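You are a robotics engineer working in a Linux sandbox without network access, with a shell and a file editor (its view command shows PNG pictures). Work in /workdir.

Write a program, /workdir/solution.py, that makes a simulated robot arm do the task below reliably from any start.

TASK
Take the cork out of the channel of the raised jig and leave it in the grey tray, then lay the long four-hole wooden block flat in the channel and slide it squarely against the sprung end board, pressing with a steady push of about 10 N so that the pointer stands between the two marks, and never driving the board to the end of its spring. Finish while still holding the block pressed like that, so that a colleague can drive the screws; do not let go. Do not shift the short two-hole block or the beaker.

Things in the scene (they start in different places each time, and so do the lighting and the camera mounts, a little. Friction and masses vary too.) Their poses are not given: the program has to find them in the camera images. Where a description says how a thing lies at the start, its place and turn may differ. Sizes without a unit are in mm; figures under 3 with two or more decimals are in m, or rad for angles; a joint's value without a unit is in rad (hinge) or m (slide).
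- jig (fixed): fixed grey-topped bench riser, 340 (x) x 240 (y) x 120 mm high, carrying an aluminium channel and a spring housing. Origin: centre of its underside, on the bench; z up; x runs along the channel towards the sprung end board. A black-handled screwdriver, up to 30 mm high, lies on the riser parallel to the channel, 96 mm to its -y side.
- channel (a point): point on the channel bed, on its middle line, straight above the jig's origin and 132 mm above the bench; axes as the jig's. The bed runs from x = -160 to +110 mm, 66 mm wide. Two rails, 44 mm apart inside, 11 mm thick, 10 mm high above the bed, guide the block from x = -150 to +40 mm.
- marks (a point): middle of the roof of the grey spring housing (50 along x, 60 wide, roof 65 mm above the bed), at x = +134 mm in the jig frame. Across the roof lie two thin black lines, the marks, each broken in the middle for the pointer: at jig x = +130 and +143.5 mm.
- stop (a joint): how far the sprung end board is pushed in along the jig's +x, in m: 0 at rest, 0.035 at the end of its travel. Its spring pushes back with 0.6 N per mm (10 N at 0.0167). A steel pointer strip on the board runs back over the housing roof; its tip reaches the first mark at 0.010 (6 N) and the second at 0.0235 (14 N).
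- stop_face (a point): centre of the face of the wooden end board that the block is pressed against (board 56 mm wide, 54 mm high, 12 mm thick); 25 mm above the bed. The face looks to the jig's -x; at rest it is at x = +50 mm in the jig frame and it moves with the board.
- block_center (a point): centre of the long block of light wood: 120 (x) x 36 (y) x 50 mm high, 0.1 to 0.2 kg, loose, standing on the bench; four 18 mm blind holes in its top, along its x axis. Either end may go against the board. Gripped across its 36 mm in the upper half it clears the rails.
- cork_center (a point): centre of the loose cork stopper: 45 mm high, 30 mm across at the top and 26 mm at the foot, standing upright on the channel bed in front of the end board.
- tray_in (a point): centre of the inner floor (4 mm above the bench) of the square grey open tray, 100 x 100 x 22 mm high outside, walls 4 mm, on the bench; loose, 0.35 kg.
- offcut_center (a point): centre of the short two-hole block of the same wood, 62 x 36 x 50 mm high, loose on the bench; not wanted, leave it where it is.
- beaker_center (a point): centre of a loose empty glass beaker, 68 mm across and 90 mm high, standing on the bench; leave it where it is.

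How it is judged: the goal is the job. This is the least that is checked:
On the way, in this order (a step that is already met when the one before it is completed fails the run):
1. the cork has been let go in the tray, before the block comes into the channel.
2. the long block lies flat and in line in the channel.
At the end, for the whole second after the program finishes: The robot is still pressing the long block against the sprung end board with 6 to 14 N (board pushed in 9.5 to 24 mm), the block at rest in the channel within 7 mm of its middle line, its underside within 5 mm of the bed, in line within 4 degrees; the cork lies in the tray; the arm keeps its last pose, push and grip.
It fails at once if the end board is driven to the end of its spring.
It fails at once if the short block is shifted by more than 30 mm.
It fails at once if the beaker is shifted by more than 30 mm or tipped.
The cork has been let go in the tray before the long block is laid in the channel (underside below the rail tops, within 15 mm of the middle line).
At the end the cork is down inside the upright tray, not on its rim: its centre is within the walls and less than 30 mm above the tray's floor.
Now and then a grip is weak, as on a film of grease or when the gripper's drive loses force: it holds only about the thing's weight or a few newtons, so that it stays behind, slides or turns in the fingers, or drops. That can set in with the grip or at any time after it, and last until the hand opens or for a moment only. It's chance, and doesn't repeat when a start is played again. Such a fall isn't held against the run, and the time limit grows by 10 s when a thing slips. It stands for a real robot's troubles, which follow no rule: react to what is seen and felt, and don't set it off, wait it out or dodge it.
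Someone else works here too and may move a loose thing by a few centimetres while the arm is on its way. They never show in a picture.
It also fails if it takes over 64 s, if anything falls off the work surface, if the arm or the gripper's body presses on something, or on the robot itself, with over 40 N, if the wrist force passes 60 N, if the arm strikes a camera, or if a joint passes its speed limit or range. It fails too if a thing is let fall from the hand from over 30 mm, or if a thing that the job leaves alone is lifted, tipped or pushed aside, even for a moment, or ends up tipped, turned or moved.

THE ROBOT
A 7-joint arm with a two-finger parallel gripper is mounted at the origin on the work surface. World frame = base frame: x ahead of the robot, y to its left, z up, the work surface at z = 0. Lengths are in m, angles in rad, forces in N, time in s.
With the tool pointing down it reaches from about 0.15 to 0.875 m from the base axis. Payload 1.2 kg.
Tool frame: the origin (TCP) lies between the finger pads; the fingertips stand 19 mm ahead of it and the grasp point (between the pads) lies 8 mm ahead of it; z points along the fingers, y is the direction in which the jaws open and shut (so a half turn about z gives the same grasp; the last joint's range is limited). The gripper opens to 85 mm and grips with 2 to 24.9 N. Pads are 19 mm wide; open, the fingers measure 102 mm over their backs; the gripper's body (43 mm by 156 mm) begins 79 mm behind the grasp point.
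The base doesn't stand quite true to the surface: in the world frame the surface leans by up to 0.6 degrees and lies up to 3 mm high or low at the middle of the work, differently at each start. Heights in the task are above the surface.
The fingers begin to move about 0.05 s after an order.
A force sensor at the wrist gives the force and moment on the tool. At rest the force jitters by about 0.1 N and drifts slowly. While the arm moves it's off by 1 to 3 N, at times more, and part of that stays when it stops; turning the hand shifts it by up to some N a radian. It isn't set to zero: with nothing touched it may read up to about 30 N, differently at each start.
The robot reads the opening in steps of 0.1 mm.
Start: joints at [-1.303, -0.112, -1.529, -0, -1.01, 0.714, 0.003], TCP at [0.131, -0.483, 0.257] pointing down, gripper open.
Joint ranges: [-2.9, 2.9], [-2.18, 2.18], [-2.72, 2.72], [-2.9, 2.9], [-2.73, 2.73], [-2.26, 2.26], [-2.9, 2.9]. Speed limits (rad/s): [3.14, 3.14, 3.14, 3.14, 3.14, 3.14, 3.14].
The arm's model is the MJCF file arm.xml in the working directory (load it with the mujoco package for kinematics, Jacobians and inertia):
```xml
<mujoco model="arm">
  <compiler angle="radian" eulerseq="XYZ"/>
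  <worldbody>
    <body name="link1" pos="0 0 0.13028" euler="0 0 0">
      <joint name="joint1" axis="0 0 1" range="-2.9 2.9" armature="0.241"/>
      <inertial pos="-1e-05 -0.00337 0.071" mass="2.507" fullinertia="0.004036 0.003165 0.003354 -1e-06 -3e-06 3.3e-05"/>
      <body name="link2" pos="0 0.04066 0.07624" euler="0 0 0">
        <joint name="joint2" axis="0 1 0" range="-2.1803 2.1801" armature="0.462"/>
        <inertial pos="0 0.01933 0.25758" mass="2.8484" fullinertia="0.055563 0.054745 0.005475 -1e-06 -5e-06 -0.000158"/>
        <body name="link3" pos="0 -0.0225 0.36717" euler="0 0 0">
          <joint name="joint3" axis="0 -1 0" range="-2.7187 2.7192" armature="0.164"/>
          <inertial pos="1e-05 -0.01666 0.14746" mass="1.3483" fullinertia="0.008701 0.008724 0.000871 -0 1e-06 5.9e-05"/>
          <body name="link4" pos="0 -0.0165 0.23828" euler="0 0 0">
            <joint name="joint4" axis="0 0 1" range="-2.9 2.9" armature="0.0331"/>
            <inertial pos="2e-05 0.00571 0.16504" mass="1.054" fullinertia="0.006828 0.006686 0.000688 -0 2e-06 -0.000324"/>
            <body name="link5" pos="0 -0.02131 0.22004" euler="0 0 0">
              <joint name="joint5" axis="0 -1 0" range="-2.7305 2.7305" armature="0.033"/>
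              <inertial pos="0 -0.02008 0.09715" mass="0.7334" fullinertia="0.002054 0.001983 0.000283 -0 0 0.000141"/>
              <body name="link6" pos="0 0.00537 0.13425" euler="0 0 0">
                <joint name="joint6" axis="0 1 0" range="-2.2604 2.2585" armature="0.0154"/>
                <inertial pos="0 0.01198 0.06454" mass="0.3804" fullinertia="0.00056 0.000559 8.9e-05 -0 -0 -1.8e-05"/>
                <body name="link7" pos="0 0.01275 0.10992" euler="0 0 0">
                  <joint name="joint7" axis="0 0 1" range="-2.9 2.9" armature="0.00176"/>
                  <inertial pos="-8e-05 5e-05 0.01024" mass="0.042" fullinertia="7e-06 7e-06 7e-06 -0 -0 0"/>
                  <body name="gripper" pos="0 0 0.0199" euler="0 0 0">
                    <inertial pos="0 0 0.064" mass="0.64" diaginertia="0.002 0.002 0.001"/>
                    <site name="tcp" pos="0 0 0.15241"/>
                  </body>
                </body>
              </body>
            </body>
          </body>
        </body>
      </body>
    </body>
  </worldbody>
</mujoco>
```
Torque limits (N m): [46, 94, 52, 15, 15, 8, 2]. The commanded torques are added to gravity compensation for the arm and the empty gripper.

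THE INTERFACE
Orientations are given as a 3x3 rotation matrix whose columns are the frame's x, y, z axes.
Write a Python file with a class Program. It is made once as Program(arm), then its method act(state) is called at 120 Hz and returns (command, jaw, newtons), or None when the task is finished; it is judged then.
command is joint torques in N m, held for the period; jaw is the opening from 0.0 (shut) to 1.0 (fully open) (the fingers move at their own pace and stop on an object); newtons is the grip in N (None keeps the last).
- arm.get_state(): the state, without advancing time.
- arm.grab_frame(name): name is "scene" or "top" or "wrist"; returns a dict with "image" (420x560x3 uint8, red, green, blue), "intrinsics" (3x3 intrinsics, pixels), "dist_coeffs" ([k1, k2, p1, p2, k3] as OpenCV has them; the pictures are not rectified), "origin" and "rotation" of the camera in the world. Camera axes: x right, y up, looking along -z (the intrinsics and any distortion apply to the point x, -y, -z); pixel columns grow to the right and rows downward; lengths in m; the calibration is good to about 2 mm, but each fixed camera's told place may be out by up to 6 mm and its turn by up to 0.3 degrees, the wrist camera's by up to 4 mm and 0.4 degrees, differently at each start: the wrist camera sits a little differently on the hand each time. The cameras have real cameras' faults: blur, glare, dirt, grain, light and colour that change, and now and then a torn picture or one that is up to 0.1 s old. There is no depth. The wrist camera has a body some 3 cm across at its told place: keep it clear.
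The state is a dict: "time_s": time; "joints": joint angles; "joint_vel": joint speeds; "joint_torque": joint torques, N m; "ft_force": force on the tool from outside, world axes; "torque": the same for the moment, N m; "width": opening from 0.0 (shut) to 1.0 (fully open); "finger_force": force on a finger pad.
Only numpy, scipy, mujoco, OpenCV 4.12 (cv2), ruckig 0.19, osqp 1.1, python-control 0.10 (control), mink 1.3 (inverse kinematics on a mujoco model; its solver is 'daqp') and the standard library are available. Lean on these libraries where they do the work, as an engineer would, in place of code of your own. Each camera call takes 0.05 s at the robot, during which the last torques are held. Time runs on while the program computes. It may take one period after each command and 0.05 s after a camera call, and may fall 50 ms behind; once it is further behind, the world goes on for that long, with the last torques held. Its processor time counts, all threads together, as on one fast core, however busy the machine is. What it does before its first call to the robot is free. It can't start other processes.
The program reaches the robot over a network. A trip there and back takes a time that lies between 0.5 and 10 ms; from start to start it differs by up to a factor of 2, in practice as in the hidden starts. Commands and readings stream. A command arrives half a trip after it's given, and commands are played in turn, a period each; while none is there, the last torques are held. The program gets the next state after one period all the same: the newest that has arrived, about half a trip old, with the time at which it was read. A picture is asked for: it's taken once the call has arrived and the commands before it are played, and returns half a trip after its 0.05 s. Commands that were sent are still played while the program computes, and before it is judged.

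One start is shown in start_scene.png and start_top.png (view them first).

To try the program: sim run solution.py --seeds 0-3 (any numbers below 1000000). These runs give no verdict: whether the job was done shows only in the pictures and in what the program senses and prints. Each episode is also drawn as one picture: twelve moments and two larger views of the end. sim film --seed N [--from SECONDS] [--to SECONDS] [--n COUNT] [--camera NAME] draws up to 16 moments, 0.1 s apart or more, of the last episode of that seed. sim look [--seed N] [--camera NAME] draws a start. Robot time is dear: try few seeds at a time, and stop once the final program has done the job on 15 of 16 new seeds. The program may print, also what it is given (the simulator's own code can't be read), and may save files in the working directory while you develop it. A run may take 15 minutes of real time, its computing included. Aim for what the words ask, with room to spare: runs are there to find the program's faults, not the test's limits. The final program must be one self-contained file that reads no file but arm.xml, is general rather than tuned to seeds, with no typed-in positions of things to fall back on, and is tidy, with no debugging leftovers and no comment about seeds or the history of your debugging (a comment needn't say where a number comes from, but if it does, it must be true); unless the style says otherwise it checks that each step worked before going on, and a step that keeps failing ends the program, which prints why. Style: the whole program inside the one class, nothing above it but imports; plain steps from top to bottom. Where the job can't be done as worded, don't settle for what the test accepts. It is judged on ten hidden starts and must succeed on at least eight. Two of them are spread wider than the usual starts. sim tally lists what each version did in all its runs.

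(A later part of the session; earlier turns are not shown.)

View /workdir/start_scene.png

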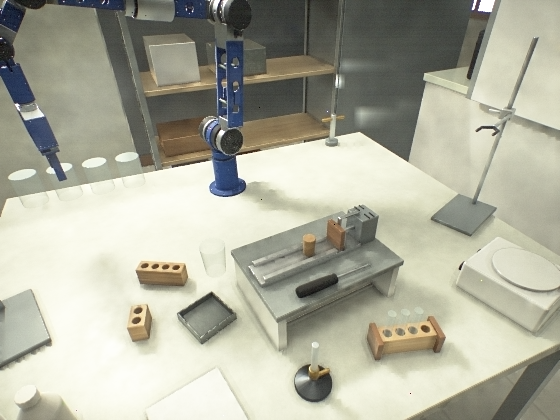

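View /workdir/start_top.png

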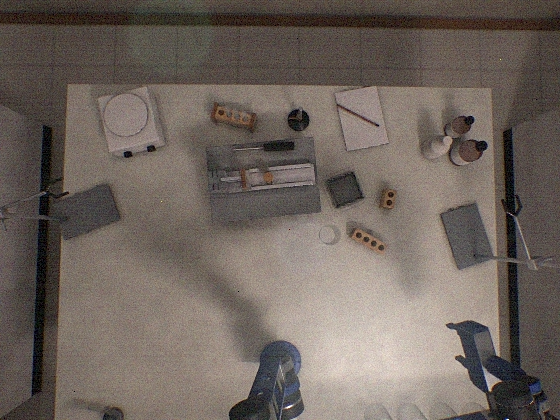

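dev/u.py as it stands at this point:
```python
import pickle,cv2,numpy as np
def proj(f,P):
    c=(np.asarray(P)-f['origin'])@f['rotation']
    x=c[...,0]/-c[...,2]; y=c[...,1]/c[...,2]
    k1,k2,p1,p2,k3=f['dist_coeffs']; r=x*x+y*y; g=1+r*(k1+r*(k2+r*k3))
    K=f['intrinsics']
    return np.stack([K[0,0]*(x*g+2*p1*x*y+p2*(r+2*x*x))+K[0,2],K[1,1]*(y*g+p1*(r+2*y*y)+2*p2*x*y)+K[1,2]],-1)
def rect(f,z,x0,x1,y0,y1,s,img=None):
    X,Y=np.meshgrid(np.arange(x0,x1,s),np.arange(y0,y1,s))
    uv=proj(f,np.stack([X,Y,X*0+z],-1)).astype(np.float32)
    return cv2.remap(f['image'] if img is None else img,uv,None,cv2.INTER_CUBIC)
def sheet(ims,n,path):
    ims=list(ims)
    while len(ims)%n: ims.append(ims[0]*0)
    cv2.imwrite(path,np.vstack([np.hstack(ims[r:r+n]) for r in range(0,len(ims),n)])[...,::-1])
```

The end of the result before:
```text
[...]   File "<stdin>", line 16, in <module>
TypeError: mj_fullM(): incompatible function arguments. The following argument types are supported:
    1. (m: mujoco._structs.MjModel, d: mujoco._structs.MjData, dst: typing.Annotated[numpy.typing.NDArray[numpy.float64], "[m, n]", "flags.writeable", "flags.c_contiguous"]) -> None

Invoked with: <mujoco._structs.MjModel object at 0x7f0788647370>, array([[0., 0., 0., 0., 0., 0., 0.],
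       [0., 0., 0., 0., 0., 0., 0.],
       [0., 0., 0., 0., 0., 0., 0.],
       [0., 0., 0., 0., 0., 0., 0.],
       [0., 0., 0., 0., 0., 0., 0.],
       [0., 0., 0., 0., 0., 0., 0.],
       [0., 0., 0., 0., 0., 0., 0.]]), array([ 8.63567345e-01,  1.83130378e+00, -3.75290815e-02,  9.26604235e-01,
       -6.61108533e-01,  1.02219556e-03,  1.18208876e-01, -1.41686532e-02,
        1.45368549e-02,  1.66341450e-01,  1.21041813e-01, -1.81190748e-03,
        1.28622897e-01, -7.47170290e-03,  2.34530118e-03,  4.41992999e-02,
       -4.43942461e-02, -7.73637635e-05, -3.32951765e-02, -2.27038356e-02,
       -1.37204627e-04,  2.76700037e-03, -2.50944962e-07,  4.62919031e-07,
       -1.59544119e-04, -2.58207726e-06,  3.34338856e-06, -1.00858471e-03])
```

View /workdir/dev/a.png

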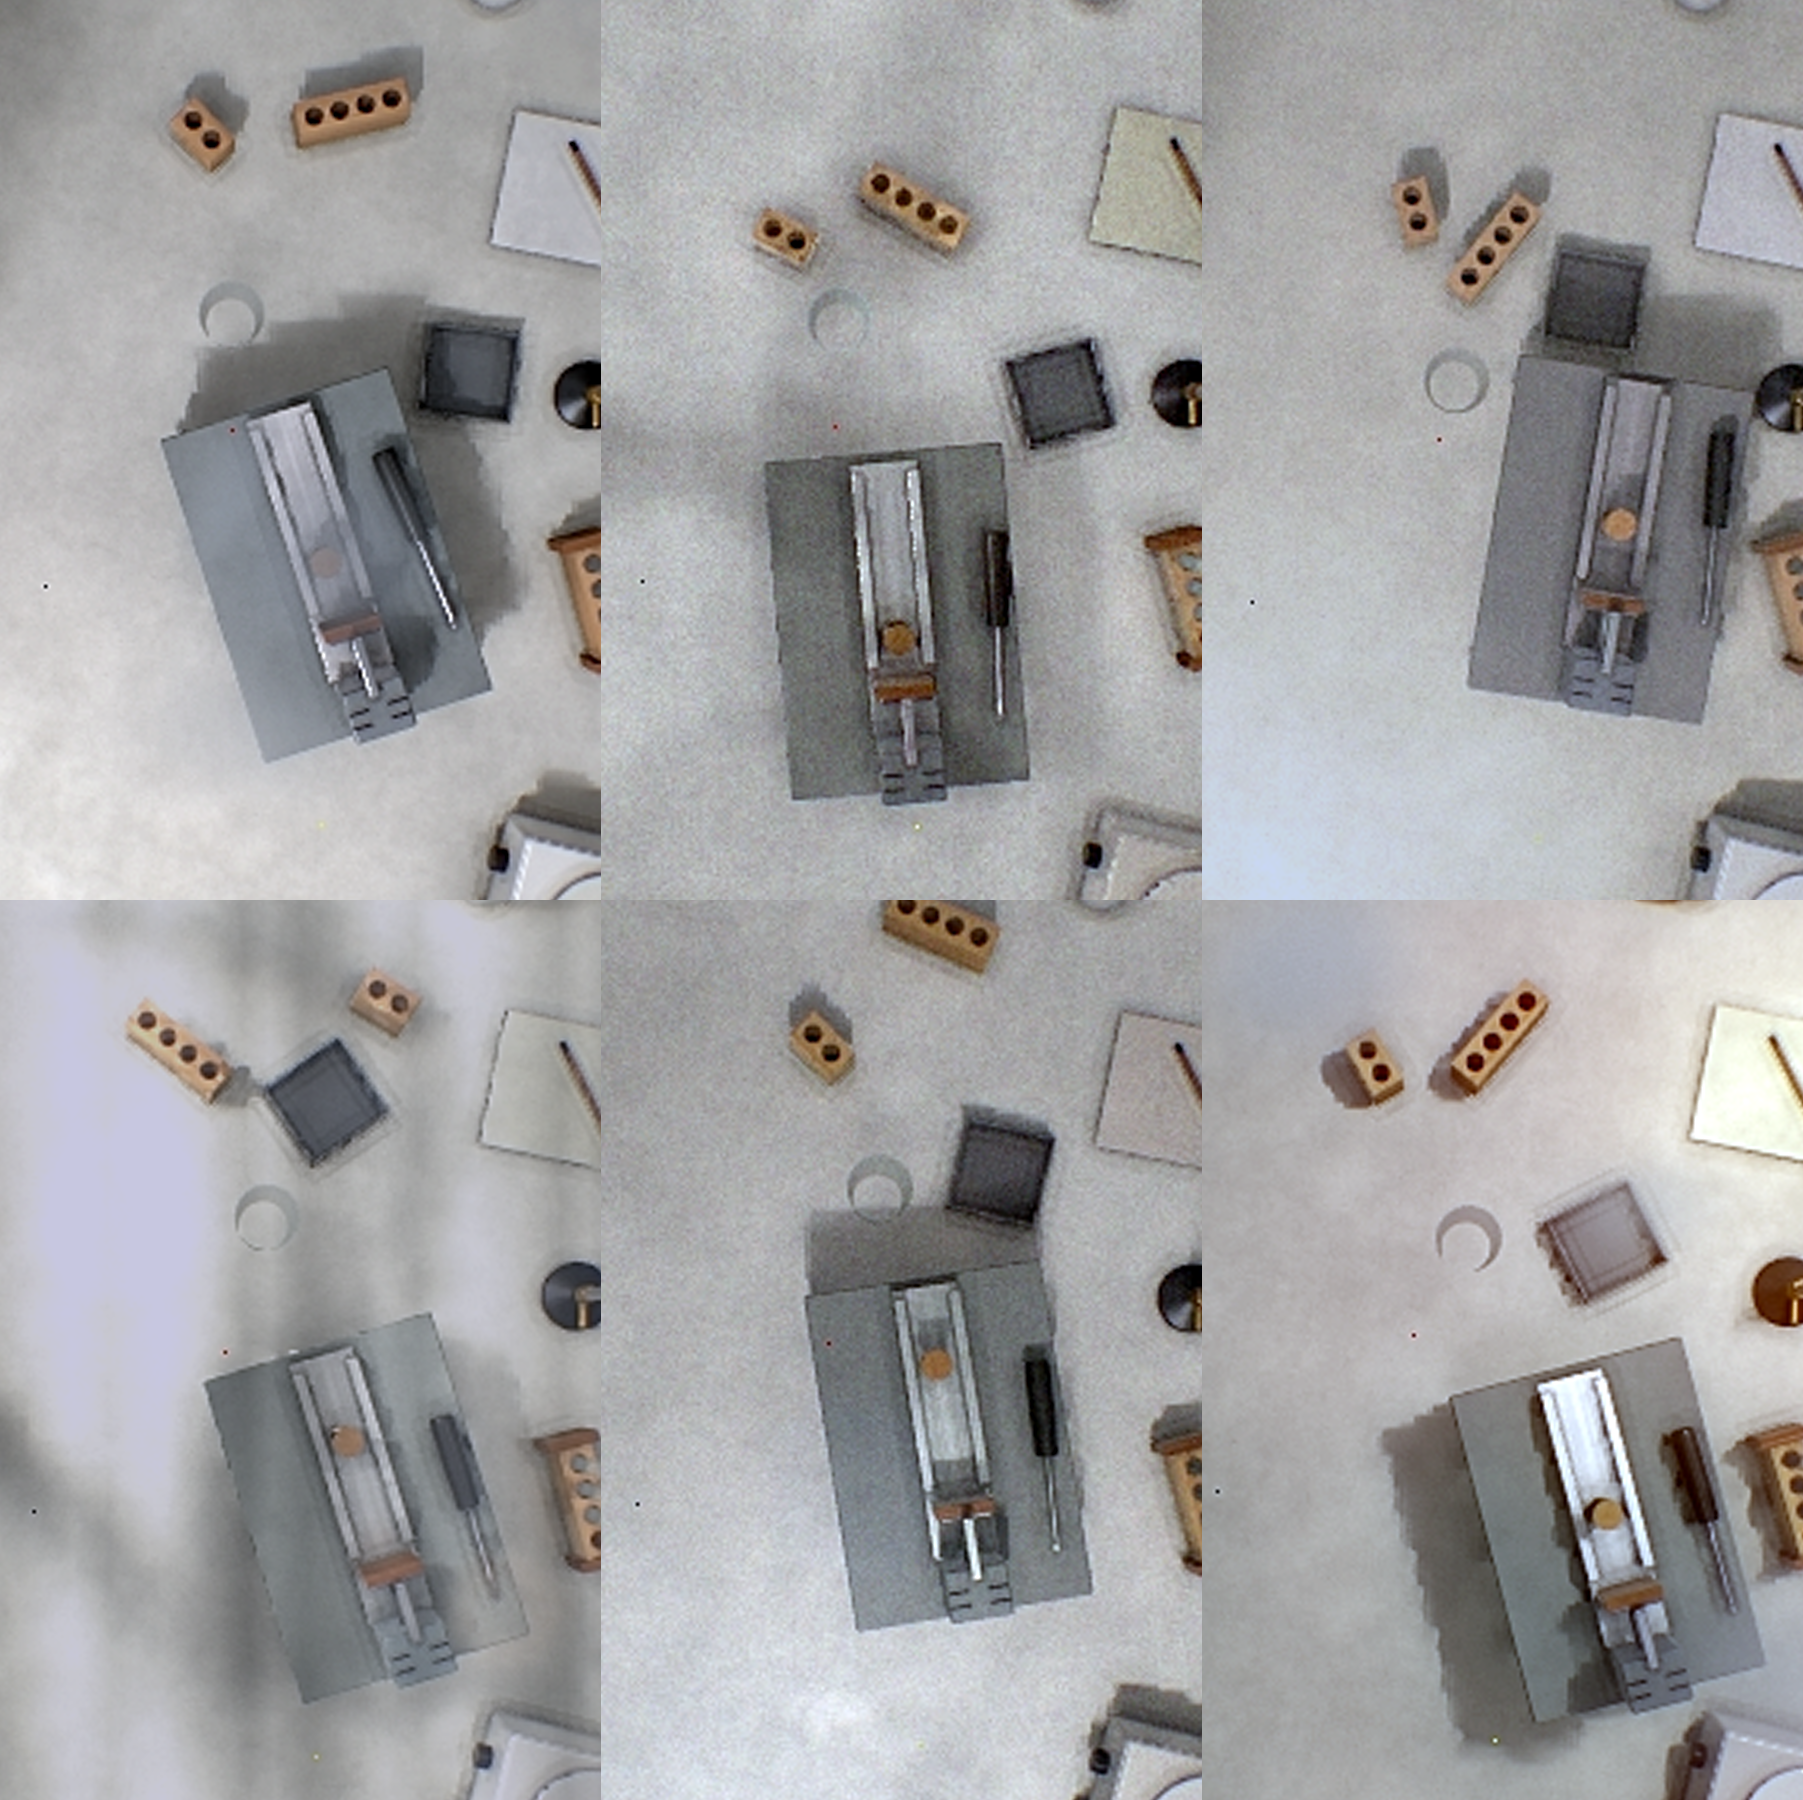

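```bash
cd /workdir; cat > dev/coarse.py <<'E'
import sys,time; sys.path.insert(0,'dev')
from u import *
def channels(img):
    im=cv2.GaussianBlur(img.astype(np.float32),(0,0),0.7)+8
    L=np.log(im)
    return np.dstack([L.mean(2), cv2.GaussianBlur(L[...,0]-L[...,2],(0,0),0.7)])
def box(x0,x1,h,y=0): return np.array([[x0,y-h],[x1,y-h],[x1,y+h],[x0,y+h]])
def disc(x,r): a=np.linspace(0,2*np.pi,24,endpoint=False); return np.c_[x+r*np.cos(a),r*np.sin(a)]
def search(f,ch,z,shapes,yaws,c,half,s):
    r=rect(f,z,c[0]-half[0],c[0]+half[0],c[1]-half[1],c[1]+half[1],s,ch)
    gx=cv2.Sobel(r,-1,1,0,scale=1/8);gy=cv2.Sobel(r,-1,0,1,scale=1/8)
    n=np.hypot(gx,gy)+np.float32([.03,.04])
    div=-(cv2.Sobel(gx/n,-1,1,0,scale=1/8)+cv2.Sobel(gy/n,-1,0,1,scale=1/8))
    k=int(max(np.linalg.norm(p,axis=1).max() for p,_ in shapes)/s)+2
    best=np.full(r.shape[:2],-9.,np.float32);arg=best*0
    norm=sum(cv2.arcLength(np.float32(p/s),True)*np.abs(v).sum() for p,v in shapes)
    for a in yaws:
        R=np.array([[np.cos(a),-np.sin(a)],[np.sin(a),np.cos(a)]])
        T=np.zeros((2*k+1,2*k+1,2),np.float32)
        for p,v in shapes:
            m=np.zeros((4*(2*k+1),)*2,np.uint8)
            cv2.fillPoly(m,[np.int32(np.round(((p@R.T/s+k)*4+1.5)*16))],255,shift=4)
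            T+=cv2.resize(m,T.shape[:2],interpolation=cv2.INTER_AREA)[...,None]*np.float32(v)/255
        sc=sum(cv2.filter2D(div[...,i],-1,T[...,i],borderType=cv2.BORDER_CONSTANT) for i in range(2) if T[...,i].any())/norm
        arg[sc>best]=a;best=np.maximum(best,sc)
    out=[]
    for _ in range(3):
        j,i=np.unravel_index(best.argmax(),best.shape)
        out.append((c[0]-half[0]+i*s,c[1]-half[1]+j*s,arg[j,i],best[j,i]));cv2.circle(best,(i,j),int(.07/s),-9,-1)
    return np.array(out)
JIG=[(box(-.17,.17,.12),(-1,0)),(box(-.16,.11,.033),(1,0))]
BLK=[(box(-.06,.06,.018),(0,.5))]+[(disc(x,.009),(-1,0)) for x in (-.042,-.014,.014,.042)]
TRAY=[(box(-.05,.05,.05),(-1,0))]
if __name__=='__main__':
  np.set_printoptions(precision=3,suppress=True,linewidth=200)
  res={}
  for i in range(24):
    d=pickle.load(open(f'data/start_{i}.pkl','rb'))['top']
    ch=channels(np.median([f['image'] for f in d],0))
    t=time.time()
    j=search(d[0],ch,.125,JIG,np.radians(np.arange(0,180,3)),(.47,0),(.42,.65),.005);t1=time.time()
    b=search(d[0],ch,.05,BLK,np.radians(np.arange(0,180,6)),(.47,0),(.42,.65),.003);t2=time.time()
    y=search(d[0],ch,.022,TRAY,np.radians(np.arange(0,90,6)),(.47,0),(.42,.65),.004)
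    print(i,j[0],j[1,3].round(2),'|',b[0],b[1,[0,1,3]],'|',y[0],y[1,[0,1,3]],round(t1-t,2),round(t2-t1,2))
    res[i]=(j[0],b[0],y[0])
  pickle.dump(res,open('dev/coarse.pkl','wb'))
E
python dev/coarse.py
```

```text
0 [0.525 0.11  1.257 0.446] 0.32 | [ 0.56  -0.362  2.932  0.728] [0.833 0.187 0.504] | [ 0.69  -0.086  0.105  0.796] [0.658 0.226 0.527] 0.16 0.43
1 [0.57  0.24  1.833 0.581] 0.4 | [ 0.428 -0.317  2.932  0.77 ] [0.821 0.196 0.527] | [ 0.498 -0.146  0.     0.853] [0.618 0.41  0.609] 0.16 0.42
2 [0.58  0.195 1.309 0.578] 0.48 | [ 0.611 -0.308  0.314  0.723] [0.83  0.163 0.601] | [ 0.59  -0.142  1.257  0.849] [ 0.614 -0.322  0.511] 0.15 0.44
3 [0.5   0.07  1.623 0.405] 0.33 | [ 0.365 -0.233  3.037  0.793] [0.824 0.157 0.529] | [ 0.614 -0.274  1.257  0.758] [0.666 0.058 0.5  ] 0.15 0.44
4 [0.525 0.105 1.309 0.53 ] 0.34 | [ 0.464 -0.38   0.105  0.676] [0.788 0.151 0.443] | [ 0.606 -0.23   1.257  0.828] [ 0.458 -0.598  0.501] 0.15 0.42
5 [0.455 0.15  1.414 0.483] 0.35 | [ 0.578 -0.401  1.361  0.76 ] [0.818 0.16  0.596] | [ 0.566 -0.23   1.257  0.847] [0.514 0.078 0.495] 0.13 0.47
6 [0.495 0.17  1.466 0.66 ] 0.4 | [ 0.518 -0.26   0.524  0.796] [ 0.407 -0.218  0.454] | [ 0.678 -0.062  1.257  0.853] [0.486 0.054 0.536] 0.18 0.46
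7 [0.48  0.135 1.414 0.427] 0.38 | [ 0.497 -0.335  1.676  0.733] [0.824 0.16  0.549] | [ 0.506 -0.146  1.257  0.775] [0.41  0.25  0.513] 0.16 0.4
8 [0.455 0.11  1.728 0.662] 0.41 | [ 0.407 -0.311  2.199  0.758] [0.83  0.181 0.533] | [ 0.598 -0.218  0.838  0.775] [ 0.394 -0.03   0.541] 0.15 0.4
9 [0.61  0.09  1.728 0.462] 0.38 | [ 0.497 -0.218  2.199  0.758] [0.827 0.163 0.548] | [ 0.606 -0.166  0.209  0.752] [0.606 0.226 0.484] 0.14 0.38
10 [0.48  0.065 1.361 0.502] 0.34 | [ 0.503 -0.374  0.314  0.695] [0.821 0.16  0.558] | [ 0.55  -0.23   0.     0.838] [0.822 0.13  0.507] 0.14 0.38
11 [0.57  0.16  1.257 0.398] 0.34 | [ 0.377 -0.323  0.733  0.702] [0.812 0.16  0.422] | [ 0.534 -0.27   0.942  0.819] [0.822 0.19  0.528] 0.13 0.38
12 [0.37  0.32  1.361 0.454] 0.32 | [ 0.608 -0.344  2.932  0.605] [0.83  0.187 0.504] | [ 0.57  -0.066  0.838  0.687] [0.446 0.302 0.486] 0.14 0.39
13 [0.55  0.095 1.414 0.543] 0.48 | [ 0.548 -0.455  0.419  0.712] [0.827 0.163 0.604] | [ 0.614 -0.194  0.209  0.83 ] [ 0.546 -0.462  0.491] 0.14 0.4
14 [0.37  0.23  1.78  0.397] 0.38 | [ 0.311 -0.335  1.152  0.761] [0.818 0.166 0.628] | [ 0.566 -0.226  1.047  0.676] [0.522 0.234 0.54 ] 0.14 0.36
15 [0.455 0.165 1.257 0.535] 0.4 | [ 0.359 -0.323  1.571  0.716] [0.818 0.163 0.585] | [ 0.602 -0.162  1.152  0.736] [0.418 0.33  0.548] 0.12 0.34
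16 [0.425 0.285 1.466 0.46 ] 0.37 | [ 0.617 -0.323  1.676  0.7  ] [0.818 0.154 0.466] | [ 0.678 -0.086  0.942  0.74 ] [0.326 0.182 0.504] 0.12 0.34
17 [0.46  0.195 1.466 0.524] 0.35 | [ 0.392 -0.206  0.628  0.785] [0.815 0.166 0.596] | [ 0.618 -0.202  0.942  0.858] [0.558 0.334 0.535] 0.12 0.34
18 [0.59  0.15  1.309 0.664] 0.39 | [ 0.476 -0.323  1.676  0.752] [ 0.596 -0.365  0.387] | [ 0.558 -0.17   1.466  0.827] [0.558 0.314 0.542] 0.12 0.34
19 [0.575 0.215 1.309 0.441] 0.34 | [ 0.407 -0.194  0.314  0.678] [0.659 0.148 0.448] | [ 0.59  -0.226  0.524  0.762] [0.474 0.13  0.518] 0.12 0.34
20 [0.515 0.215 1.571 0.598] 0.34 | [ 0.626 -0.32   1.99   0.744] [0.827 0.181 0.519] | [ 0.57  -0.154  1.466  0.883] [0.526 0.35  0.559] 0.12 0.34
21 [0.53  0.2   1.309 0.386] 0.32 | [ 0.53  -0.464  2.199  0.717] [0.83  0.166 0.576] | [ 0.566 -0.234  0.628  0.822] [0.562 0.306 0.52 ] 0.12 0.35
22 [0.505 0.19  1.623 0.383] 0.38 | [ 0.452 -0.428  0.838  0.681] [0.821 0.157 0.569] | [ 0.506 -0.254  0.209  0.87 ] [0.502 0.35  0.579] 0.12 0.34
23 [0.53  0.2   1.309 0.473] 0.43 | [ 0.503 -0.338  2.304  0.649] [0.701 0.136 0.548] | [ 0.614 -0.118  1.047  0.642] [0.746 0.13  0.562] 0.12 0.34
```

```bash
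cd /workdir; cat > dev/probe.py <<'E'
import sys,pickle,time; sys.path.insert(0,'/workdir/dev')
import numpy as np, mujoco, mink, ruckig, cv2
from scipy.spatial.transform import Rotation
from coarse import *
class Program:
    DT=1/120
    def __init__(s,arm):
        s.arm=arm; s.model=mujoco.MjModel.from_xml_path('arm.xml'); s.data=mujoco.MjData(s.model)
        s.ik=mink.Configuration(s.model)
        s.tool=mink.FrameTask('tcp','site',1.0,0.5); s.post=mink.PostureTask(s.model,2e-3,gain=0.3)
        s.steps=s.run(); s.log=[]; s.frames=[]; s.jaw=1.0; s.I=np.zeros(7); s.v=np.zeros(7); s.goal=None
    def rot(s,yaw):
        c,n=np.cos(yaw),np.sin(yaw); return np.array([[-c,-n,0],[-n,c,0],[0,0,-1.]])
    def fk(s,q):
        s.data.qpos[:]=q; mujoco.mj_kinematics(s.model,s.data); return s.data.site_xpos[0].copy(),s.data.site_xmat[0].reshape(3,3).copy()
    def act(s,st):
        s.st=st
        if s.goal is None:
            p,R=s.fk(st['joints']); s.goal=np.r_[p,np.arctan2(-R[1,0],-R[0,0])]; s.post.set_target(st['joints']); s.ik.update(st['joints'])
            for _ in range(10): s.solve()
        try: next(s.steps)
        except StopIteration:
            pickle.dump((s.log,s.frames,s.found),open(f'/workdir/data/p_{time.time():.2f}.pkl','wb')); return None
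        st=s.st
        v=s.solve(); a=(v-s.v)/s.DT; s.v=v
        d=s.data; d.qpos[:]=s.ik.q; d.qvel[:]=v; s.model.opt.gravity[:]=0; mujoco.mj_forward(s.model,d)
        M=np.zeros((7,7)); mujoco.mj_fullM(s.model,d,M)
        e=s.ik.q-v*s.DT*2-st['joints']; ev=v-a*s.DT*1.5-st['joint_vel']
        w=22
        K=M*w*w+np.diag([0,0,0,8,8,6,1.5]); D=M*1.6*w+np.diag([0,0,0,.2,.2,.15,.03])
        s.I+=5*K@e*s.DT
        tau=M@a+d.qfrc_bias+K@e+D@ev+s.I
        s.log.append(np.r_[st['time_s'],e,v,tau-M@a-d.qfrc_bias,st['joint_vel'],s.fk(st['joints'])[0],s.goal,st['ft_force'],st['torque'],st['width'],st['finger_force']])
        return tau,s.jaw,20
    def solve(s):
        s.tool.set_target(mink.SE3.from_rotation_and_translation(mink.SO3.from_matrix(s.rot(s.goal[3])),s.goal[:3]))
        t=s.post.target_q; t[[0,6]]=s.ik.q[[0,6]]
        v=mink.solve_ik(s.ik,[s.tool,s.post],s.DT,'daqp',damping=1e-9); s.ik.integrate_inplace(v,s.DT); return v
    def move(s,g,v=.45):
        i=ruckig.InputParameter(4); i.current_position=list(s.goal); i.target_position=list(g)
        i.max_velocity=[v]*3+[1.6]; i.max_acceleration=[1.2]*3+[5]; i.max_jerk=[8]*3+[30]; i.synchronization=ruckig.Synchronization.Phase
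        tr=ruckig.Trajectory(4); ruckig.Ruckig(4).calculate(i,tr)
        for t in np.arange(s.DT,tr.duration+s.DT,s.DT):
            s.goal=np.array(tr.at_time(min(t,tr.duration))[0]); yield
    def wait(s,T):
        for _ in range(int(T*120)): yield
    def snap(s,tag,names=('wrist',)):
        yield from s.wait(.3)
        for n in names:
            f=s.arm.grab_frame(n); f['tag']=tag+n; f['tool']=s.fk(s.st['joints']); f['jaw']=s.st['width']; s.frames.append(f); yield
    def run(s):
        yield from s.wait(.2)
        f=s.arm.grab_frame('top'); ch=channels(f['image'])
        j=search(f,ch,.125,JIG,np.radians(np.arange(0,180,3)),(.47,0),(.42,.65),.005)[0]
        b=search(f,ch,.05,BLK,np.radians(np.arange(0,180,6)),(.47,0),(.42,.65),.003)[0]
        y=search(f,ch,.022,TRAY,np.radians(np.arange(0,90,6)),(.47,0),(.42,.65),.004)[0]
        s.found=(j,b,y)
        yield from s.wait(.2)
        by=(b[2]+np.pi/2+.6)%np.pi-np.pi/2-.6
        yield from s.move([b[0],b[1],.2,by]); yield from s.snap('b20')
        s.jaw=.65
        yield from s.move([b[0],b[1],.11,by]); yield from s.snap('b11')
        yield from s.move([b[0],b[1],.25,by])
        yield from s.move([y[0],y[1],.25,0]); yield from s.snap('t25')
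        u=np.array([np.cos(j[2]),np.sin(j[2])])
        yield from s.move([*(j[:2]),.34,j[2]]); yield from s.snap('j34')
        yield from s.move([*(j[:2]-.03*u),.24,j[2]]); yield from s.snap('j24',('wrist','top','scene'))
        s.jaw=0; yield from s.wait(.8); yield from s.snap('shut')
E
sim run dev/probe.py --seeds 0-1; ls pics data | grep -v start_
```

```text
seed 0: ran (11.71 s, 0.66 s of it while the program computed)
  peaks (forces smoothed over 0.04 s; joint_speed as a share of its limit): {'wrist_N': 3.44, 'joint_speed': 0.42}
seed 1: ran (11.55 s, 0.65 s of it while the program computed)
  peaks (forces smoothed over 0.04 s; joint_speed as a share of its limit): {'wrist_N': 1.99, 'joint_speed': 0.37}
seed 0 drawn, picture: /workdir/pics/film_26_0.png
seed 1 drawn, picture: /workdir/pics/film_26_1.png
2 run
data:
p_1799221470.06.pkl
p_1799221470.50.pkl

pics:
film_26_0.png
film_26_1.png
look_1.png
look_2.png
look_3.png
look_4.png
look_5.png
look_6.png
look_7.png
```

```bash
cd /workdir; python -c "import matplotlib; print(matplotlib.__version__)"; python - <<'E'
import sys,glob; sys.path.insert(0,'dev')
from u import *
np.set_printoptions(precision=3,suppress=True,linewidth=220)
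ims=[]
for p in sorted(glob.glob('data/p_*')):
    log,fr,found=pickle.load(open(p,'rb')); ims+=[f['image'] for f in fr if 'wrist' in f['tag']]
    L=np.array(log)
    for f in fr:
        if 'wrist' in f['tag']: print(f['tool'][1].T@(f['origin']-f['tool'][0])*1000)
sheet(ims,3,'dev/a.png')
for r in L[::20]: print(f'{r[0]:.2f}',(r[1:8]*1000).round(1),r[15:22].round(2),((r[29:32]-r[32:35])*1000).round(1),(r[36:39]-L[0,36:39]).round(1),r[42].round(2))
E
```

View /workdir/dev/a.png

View /workdir/pics/film_26_0.png

```text
3.11.2
[ -68.978    3.554 -132.783]
[ -68.98     3.552 -132.778]
[ -68.979    3.552 -132.783]
[ -68.977    3.557 -132.786]
[ -69.354    3.64  -132.764]
[ -68.976    3.552 -132.787]
[ -68.978    3.555 -132.771]
[ -68.978    3.557 -132.781]
[ -68.979    3.561 -132.77 ]
[ -68.978    3.555 -132.774]
[ -68.979    3.559 -132.771]
[ -68.977    3.556 -132.773]
0.00 [  2.3 -11.3 -10.7  -2.8   2.1 -11.    1.8] [ 0.98 -6.75 -0.9  -0.   -0.25 -0.06  0.  ] [0. 0. 0.] [0. 0. 0.] 1.0
0.17 [ 1.4 -3.5 -7.6 -2.9  2.5 -8.4  1.8] [ 0.7  -2.56 -2.82 -0.13 -0.13 -0.23  0.01] [0.2 0.8 2.1] [0.1 0.4 0.2] 1.0
1.04 [-2.8  5.9  7.6  2.2 -2.  17.4  1.9] [-0.75  1.49 -1.28 -0.11 -0.39  0.46  0.02] [ 1.3 -2.7 -1. ] [0.6 0.2 2. ] 1.0
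1.21 [ 2.4  5.6 -2.5  2.  -0.1 -4.7  1.5] [0.55 2.36 0.75 0.08 0.26 0.07 0.01] [-2.8  0.   4.2] [ 0.4  0.9 -0.8] 1.0
1.38 [  2.8   2.3  -6.2  -2.4   1.4  -3.9 -11.7] [ 1.22  3.21 -2.2   0.07 -0.    0.1  -0.05] [-4.3 -1.4  4.8] [-1.   2.1 -1.9] 1.0
1.54 [  1.   -1.2  -6.3  -3.6   5.2 -11.3 -13.9] [ 2.14  3.21 -1.95  0.16  0.45 -0.26 -0.08] [-7.4  1.3  3.3] [-2.5  2.3 -0.1] 1.0
1.71 [-1.7  4.7 12.2 -6.1 -9.5  1.9 -8.4] [ 1.54  3.68  4.24 -0.26  0.49 -0.12 -0.09] [-4.8 -0.2 -2.4] [-0.5  0.9 -1.5] 1.0
1.88 [ 4.1  4.   8.7 -2.4 -4.8  4.7 -4.9] [ 2.13  4.46  3.23 -0.24  0.55  0.   -0.1 ] [-8.4 -2.9 -1.2] [-2.4 -0.6 -0. ] 1.0
2.04 [-1.9  1.5  2.7  0.   2.2 16.4 -9.6] [ 1.31  4.36  3.43 -0.05  0.48  0.35 -0.13] [-4.6 -3.1  0.2] [-2.  -0.8 -1. ] 1.0
2.21 [-0.2  1.1  1.4  1.4  2.   6.9 -1.5] [ 2.32  4.89  3.48 -0.02  0.57  0.3  -0.12] [-5.7 -2.3  0.4] [-7.1 -2.1 -0.3] 1.0
2.38 [ 0.4 -0.2 -0.5  1.2 -0.1 -1.2  5.9] [ 1.06  4.46  2.91 -0.18  0.4   0.27 -0.08] [-3.1 -1.2  0.5] [-5.7 -2.2 -0.5] 1.0
2.54 [-0.2 -1.1 -1.7  1.4 -1.  -5.4 12.9] [ 0.78  4.12  2.48 -0.15  0.29  0.18 -0.04] [-0.8 -0.1  0.4] [-5.9 -2.1 -0.4] 1.0
2.71 [-0.4 -1.1 -1.8  1.5 -1.  -5.6 13. ] [ 0.74  3.84  2.3  -0.09  0.29  0.1  -0.01] [-0.6  0.1  0.3] [-5.5 -2.  -0.6] 1.0
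2.88 [-0.4 -1.1 -1.8  1.5 -1.1 -5.6 13. ] [ 0.63  3.46  2.06 -0.04  0.25  0.03  0.02] [-0.6  0.   0.4] [-5.4 -2.3 -0.6] 1.0
3.09 [ -0.4  -2.5  -6.6   1.5  -0.  -10.5  10.7] [ 0.55  4.13 -2.12  0.06 -0.17 -0.15  0.04] [-0.7  0.1  3.4] [-5.2 -1.   0.3] 0.92
3.26 [ -0.4  -5.4 -13.5   1.5  10.1 -13.3   3.4] [ 0.54  3.93 -3.25  0.11  0.48 -0.48  0.04] [-2.4  1.2  6.9] [-4.4 -1.9  0.4] 0.69
3.42 [-0.4 -1.4 -4.5  1.5  7.5 -1.9  0.1] [ 0.37  4.13 -2.77  0.14  0.47 -0.37  0.04] [-1.5  0.6  4.1] [-6.4 -2.1  0.1] 0.65
3.59 [-0.4  0.5  0.2  1.5  1.4  6.6 -0.5] [ 0.23  3.85 -2.41  0.18  0.36 -0.18  0.04] [ 0.9 -0.9  0.5] [-5.5 -1.9 -1. ] 0.65
3.76 [-0.4  0.3  0.9  1.5  0.3  1.9 -0.5] [ 0.09  4.04 -2.57  0.22  0.32 -0.17  0.03] [-0.1 -0.3 -0.3] [-5.3 -2.1 -0.4] 0.65
3.92 [-0.4  0.2  0.9  1.5 -0.8  0.9 -0.5] [ 0.03  4.03 -2.4   0.26  0.3  -0.16  0.03] [ 0.  -0.4 -0.2] [-5.5 -2.  -0.6] 0.65
4.14 [-0.4 -0.6  2.3  1.5 -2.4  2.4 -0.5] [-0.14 -0.86  0.83  0.24  0.34 -0.04  0.03] [ 0.3 -0.5 -2.3] [-5.5 -2.6 -0.8] 0.65
4.31 [ -0.4  -2.8   8.4   1.5 -14.8   8.8  -0.5] [-0.26 -5.26  3.67  0.22 -0.5   0.44  0.03] [ 3.6 -2.6 -9.2] [-5.2 -1.8 -1.9] 0.65
4.47 [-0.4  0.4  4.3  1.5 -9.6  2.4 -0.5] [-0.36 -3.66  3.11  0.29 -0.49  0.46  0.03] [ 2.1 -1.7 -6.7] [-4.5 -0.5 -2.2] 0.65
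4.64 [-0.4  0.3  0.6  0.6 -1.   1.1 -0.5] [-0.64 -3.45  2.64  0.24 -0.39  0.4   0.03] [ 0.4 -0.2 -3.2] [-3.8 -1.7  0. ] 0.65
4.81 [-0.4 -0.8 -1.5  0.5  0.7 -4.5 -0.5] [-0.77 -3.85  2.49  0.24 -0.28  0.19  0.03] [-0.8  0.6 -0.1] [-5.6 -2.6 -0.2] 0.65
4.97 [ 1.  -1.  -1.8 -1.6  0.9 -5.   0.2] [-0.07 -4.09  2.16  0.08 -0.25  0.11  0.03] [-1.3 -0.   0.2] [-5.4 -2.5 -0.7] 0.65
5.14 [ 2.9 -3.4 -8.8 -6.3  4.4 -4.3  3.2] [ 0.3  -4.12 -1.43 -0.04 -0.43  0.1   0.06] [-1.5 -3.3  2.2] [-9.3 -4.1 -4.4] 0.65
5.31 [  0.3  -5.1 -13.5  -6.2   9.5  -8.9  12.8] [ 1.96 -3.84 -3.03 -0.1  -0.16 -0.16  0.1 ] [-3.8 -4.2  3.2] [-5.  -5.3 -2.1] 0.65
5.47 [-1.5  4.9  1.6 -6.4  9.5  3.9  9.1] [ 1.58  5.2  -1.92 -0.22  0.56 -0.21  0.11] [-5.4 -3.2  1.4] [-6.4 -3.1  0.3] 0.65
5.64 [  1.9  14.3  26.2  -0.4 -10.3  19.4   5.3] [ 2.61  4.94  4.14 -0.07  0.4   0.28  0.11] [-2.5 -7.2 -3.9] [-7.9 -2.9 -0.8] 0.65
5.81 [ 0.9  5.1 10.   0.9 -3.7 13.8 -9.8] [ 1.05  4.21  2.8  -0.29  0.36  0.29  0.06] [ 0.6 -3.9 -1.6] [-4.7 -3.   0.5] 0.65
5.97 [ -0.2   0.1   0.4   1.4  -0.4  -0.3 -11.9] [ 0.78  3.98  2.63 -0.26  0.34  0.19  0.03] [-0.2 -0.5 -0.2] [-5.6 -3.1 -0.1] 0.65
6.14 [ -0.6  -0.4  -0.5   1.6  -0.4  -2.3 -11.7] [ 0.57  3.94  2.71 -0.23  0.35  0.16  0.  ] [-0.4 -0.2  0.1] [-6.1 -2.8 -0.5] 0.65
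6.31 [ -0.5  -0.4  -0.6   1.6  -0.4  -2.4 -11.7] [ 0.5   3.87  2.63 -0.18  0.34  0.12 -0.03] [-0.4 -0.2  0.1] [-6.2 -3.  -0.6] 0.65
6.53 [  1.2  -5.   -4.7   1.6  -2.6  -5.9 -16.1] [ 0.28 -4.14  2.45 -0.19 -0.24  0.22 -0.07] [ 1.4 -2.4 -0.9] [-6.3 -3.8 -0.8] 0.65
6.69 [ -1.4 -15.4 -27.3  -1.1   6.4 -21.2 -25.8] [-0.27 -5.05 -4.62 -0.41 -0.57 -0.18 -0.17] [ 3.1 -1.7  2.7] [-1.3 -1.6  1.3] 0.65
6.86 [ -1.1  -5.9 -11.5  -0.9   1.3 -18.2 -33. ] [ 1.43 -4.94 -2.95  0.01 -0.47 -0.33 -0.27] [ 1.6 -3.1  0.5] [-4.8 -6.2  1.9] 0.65
7.03 [  0.2   0.   -0.4  -0.9  -1.4  -3.2 -15.9] [ 1.4  -4.2  -2.99 -0.02 -0.53 -0.22 -0.27] [ 3.2 -3.9 -1.6] [-6.4 -7.6  0.4] 0.65
7.19 [-1.8  0.8  1.  -0.9 -0.2  1.9  4.6] [ 1.31 -4.11 -2.93 -0.08 -0.51 -0.17 -0.23] [ 3.6 -2.7 -2. ] [-6.5 -7.2  2.1] 0.65
7.36 [ 1.3  1.1  1.4 -1.3  0.1  1.4 11.8] [ 0.96 -3.26 -2.82 -0.18 -0.49 -0.16 -0.18] [ 2.2 -2.9 -1.4] [-4.8 -8.5  1.1] 0.65
7.53 [ 0.5  0.9  1.2 -1.2  1.2  5.4 28.2] [ 0.71 -3.1  -2.61 -0.28 -0.37 -0.09 -0.07] [ 1.2 -0.3 -0.5] [-5.  -8.4 -0.5] 0.65
7.69 [-0.   0.5  0.8 -0.6  1.9  6.1 30.2] [ 0.8  -3.16 -2.43 -0.25 -0.33  0.    0.  ] [ 0.7  0.4 -0.3] [-4.7 -9.4 -0.5] 0.65
7.86 [-0.2  0.5  0.7  0.2  1.9  6.1 26.2] [ 0.75 -3.11 -2.23 -0.25 -0.29  0.1   0.05] [ 0.8  0.2 -0.3] [-4.4 -9.5 -0.2] 0.65
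8.07 [-0.2  0.4  0.5  0.2  1.8  5.8  6.2] [ 0.49 -2.87 -2.51 -0.29 -0.31  0.17  0.04] [0.8 0.3 0.1] [-4.7 -9.2 -0.3] 0.65
8.24 [-3.8 -1.7 -2.7  4.7  2.2 -9.5 -1.5] [-1.35 -3.37 -3.16 -0.28  0.1  -0.43  0.02] [-2.3  0.5  3.5] [-4.6 -8.9  1. ] 0.65
8.41 [ -2.3  -1.9  -3.4   5.1   6.7  -7.2 -20. ] [-0.9  -3.49 -3.48 -0.01  0.4  -0.47 -0.06] [-2.8 -0.1  4.7] [ -5.  -10.1   0.4] 0.65
8.57 [  1.   -0.3  -0.9   5.    4.   -1.  -13.7] [-0.81 -3.53 -2.96  0.2   0.38 -0.35 -0.07] [-0.9 -2.1  2.2] [-4.6 -9.9 -2.6] 0.65
8.74 [-1.9  0.9  1.3 -0.1  0.9  7.9  1.8] [-0.84 -3.37 -2.5   0.16  0.31 -0.14 -0.04] [ 1.2  1.2 -0.3] [-3.9 -9.8 -0.4] 0.65
8.91 [ 0.3  0.9  1.4 -0.9  0.6  7.8  9.9] [-0.32 -2.95 -2.57  0.19  0.25  0.   -0.01] [ 1.4  0.4 -0.3] [ -5.  -10.   -0.3] 0.65
9.12 [ 2.2  0.9  1.5 -7.6  0.7  7.1  7.9] [-1.85 -2.89 -2.16 -0.81  0.27  0.11  0.01] [ 0.9  2.  -0.4] [ -4.5 -10.3   0.1] 0.65
9.40 [ 4.7  0.9  1.5 -4.3  0.7  6.9  7.6] [ 0.69 -2.67 -1.94 -0.1   0.27  0.21  0.02] [ 1.3 -0.6 -0.4] [-5.7 -9.7  0.2] 0.55
9.57 [ 0.4  1.   1.4 -4.2  0.7  3.1  4.6] [ 0.01 -2.26 -1.69 -0.32  0.36  0.17  0.03] [-0.1  1.5 -0.3] [-4.6 -9.7 -0.2] 0.31
9.73 [ 1.3  0.9  1.5  0.6 -0.7  1.2  5.5] [ 0.27 -2.09 -1.44 -0.11  0.33  0.18  0.04] [ 0.2 -0.9 -0.3] [-4.8 -9.8 -0.7] 0.05
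9.90 [ 0.9  0.9  1.5  0.3 -1.3  0.2  0.9] [ 0.64 -1.85 -1.21 -0.02  0.32  0.18  0.04] [ 0.1 -0.6 -0.2] [-5.5 -9.  -0.9] 0.01
10.07 [-3.   0.9  1.5  1.8 -1.3  0.4  0.3] [-0.65 -1.29 -1.13 -0.13  0.29  0.19  0.04] [-0.   0.9 -0.2] [-4.7 -9.1 -1. ] 0.01
10.23 [ 3.1  0.9  1.5  1.8 -1.3  0.4 -0.6] [ 1.23 -1.23 -0.82  0.26  0.3   0.19  0.03] [ 0.5 -2.3 -0.2] [-5.5 -9.1 -0.4] 0.01
```

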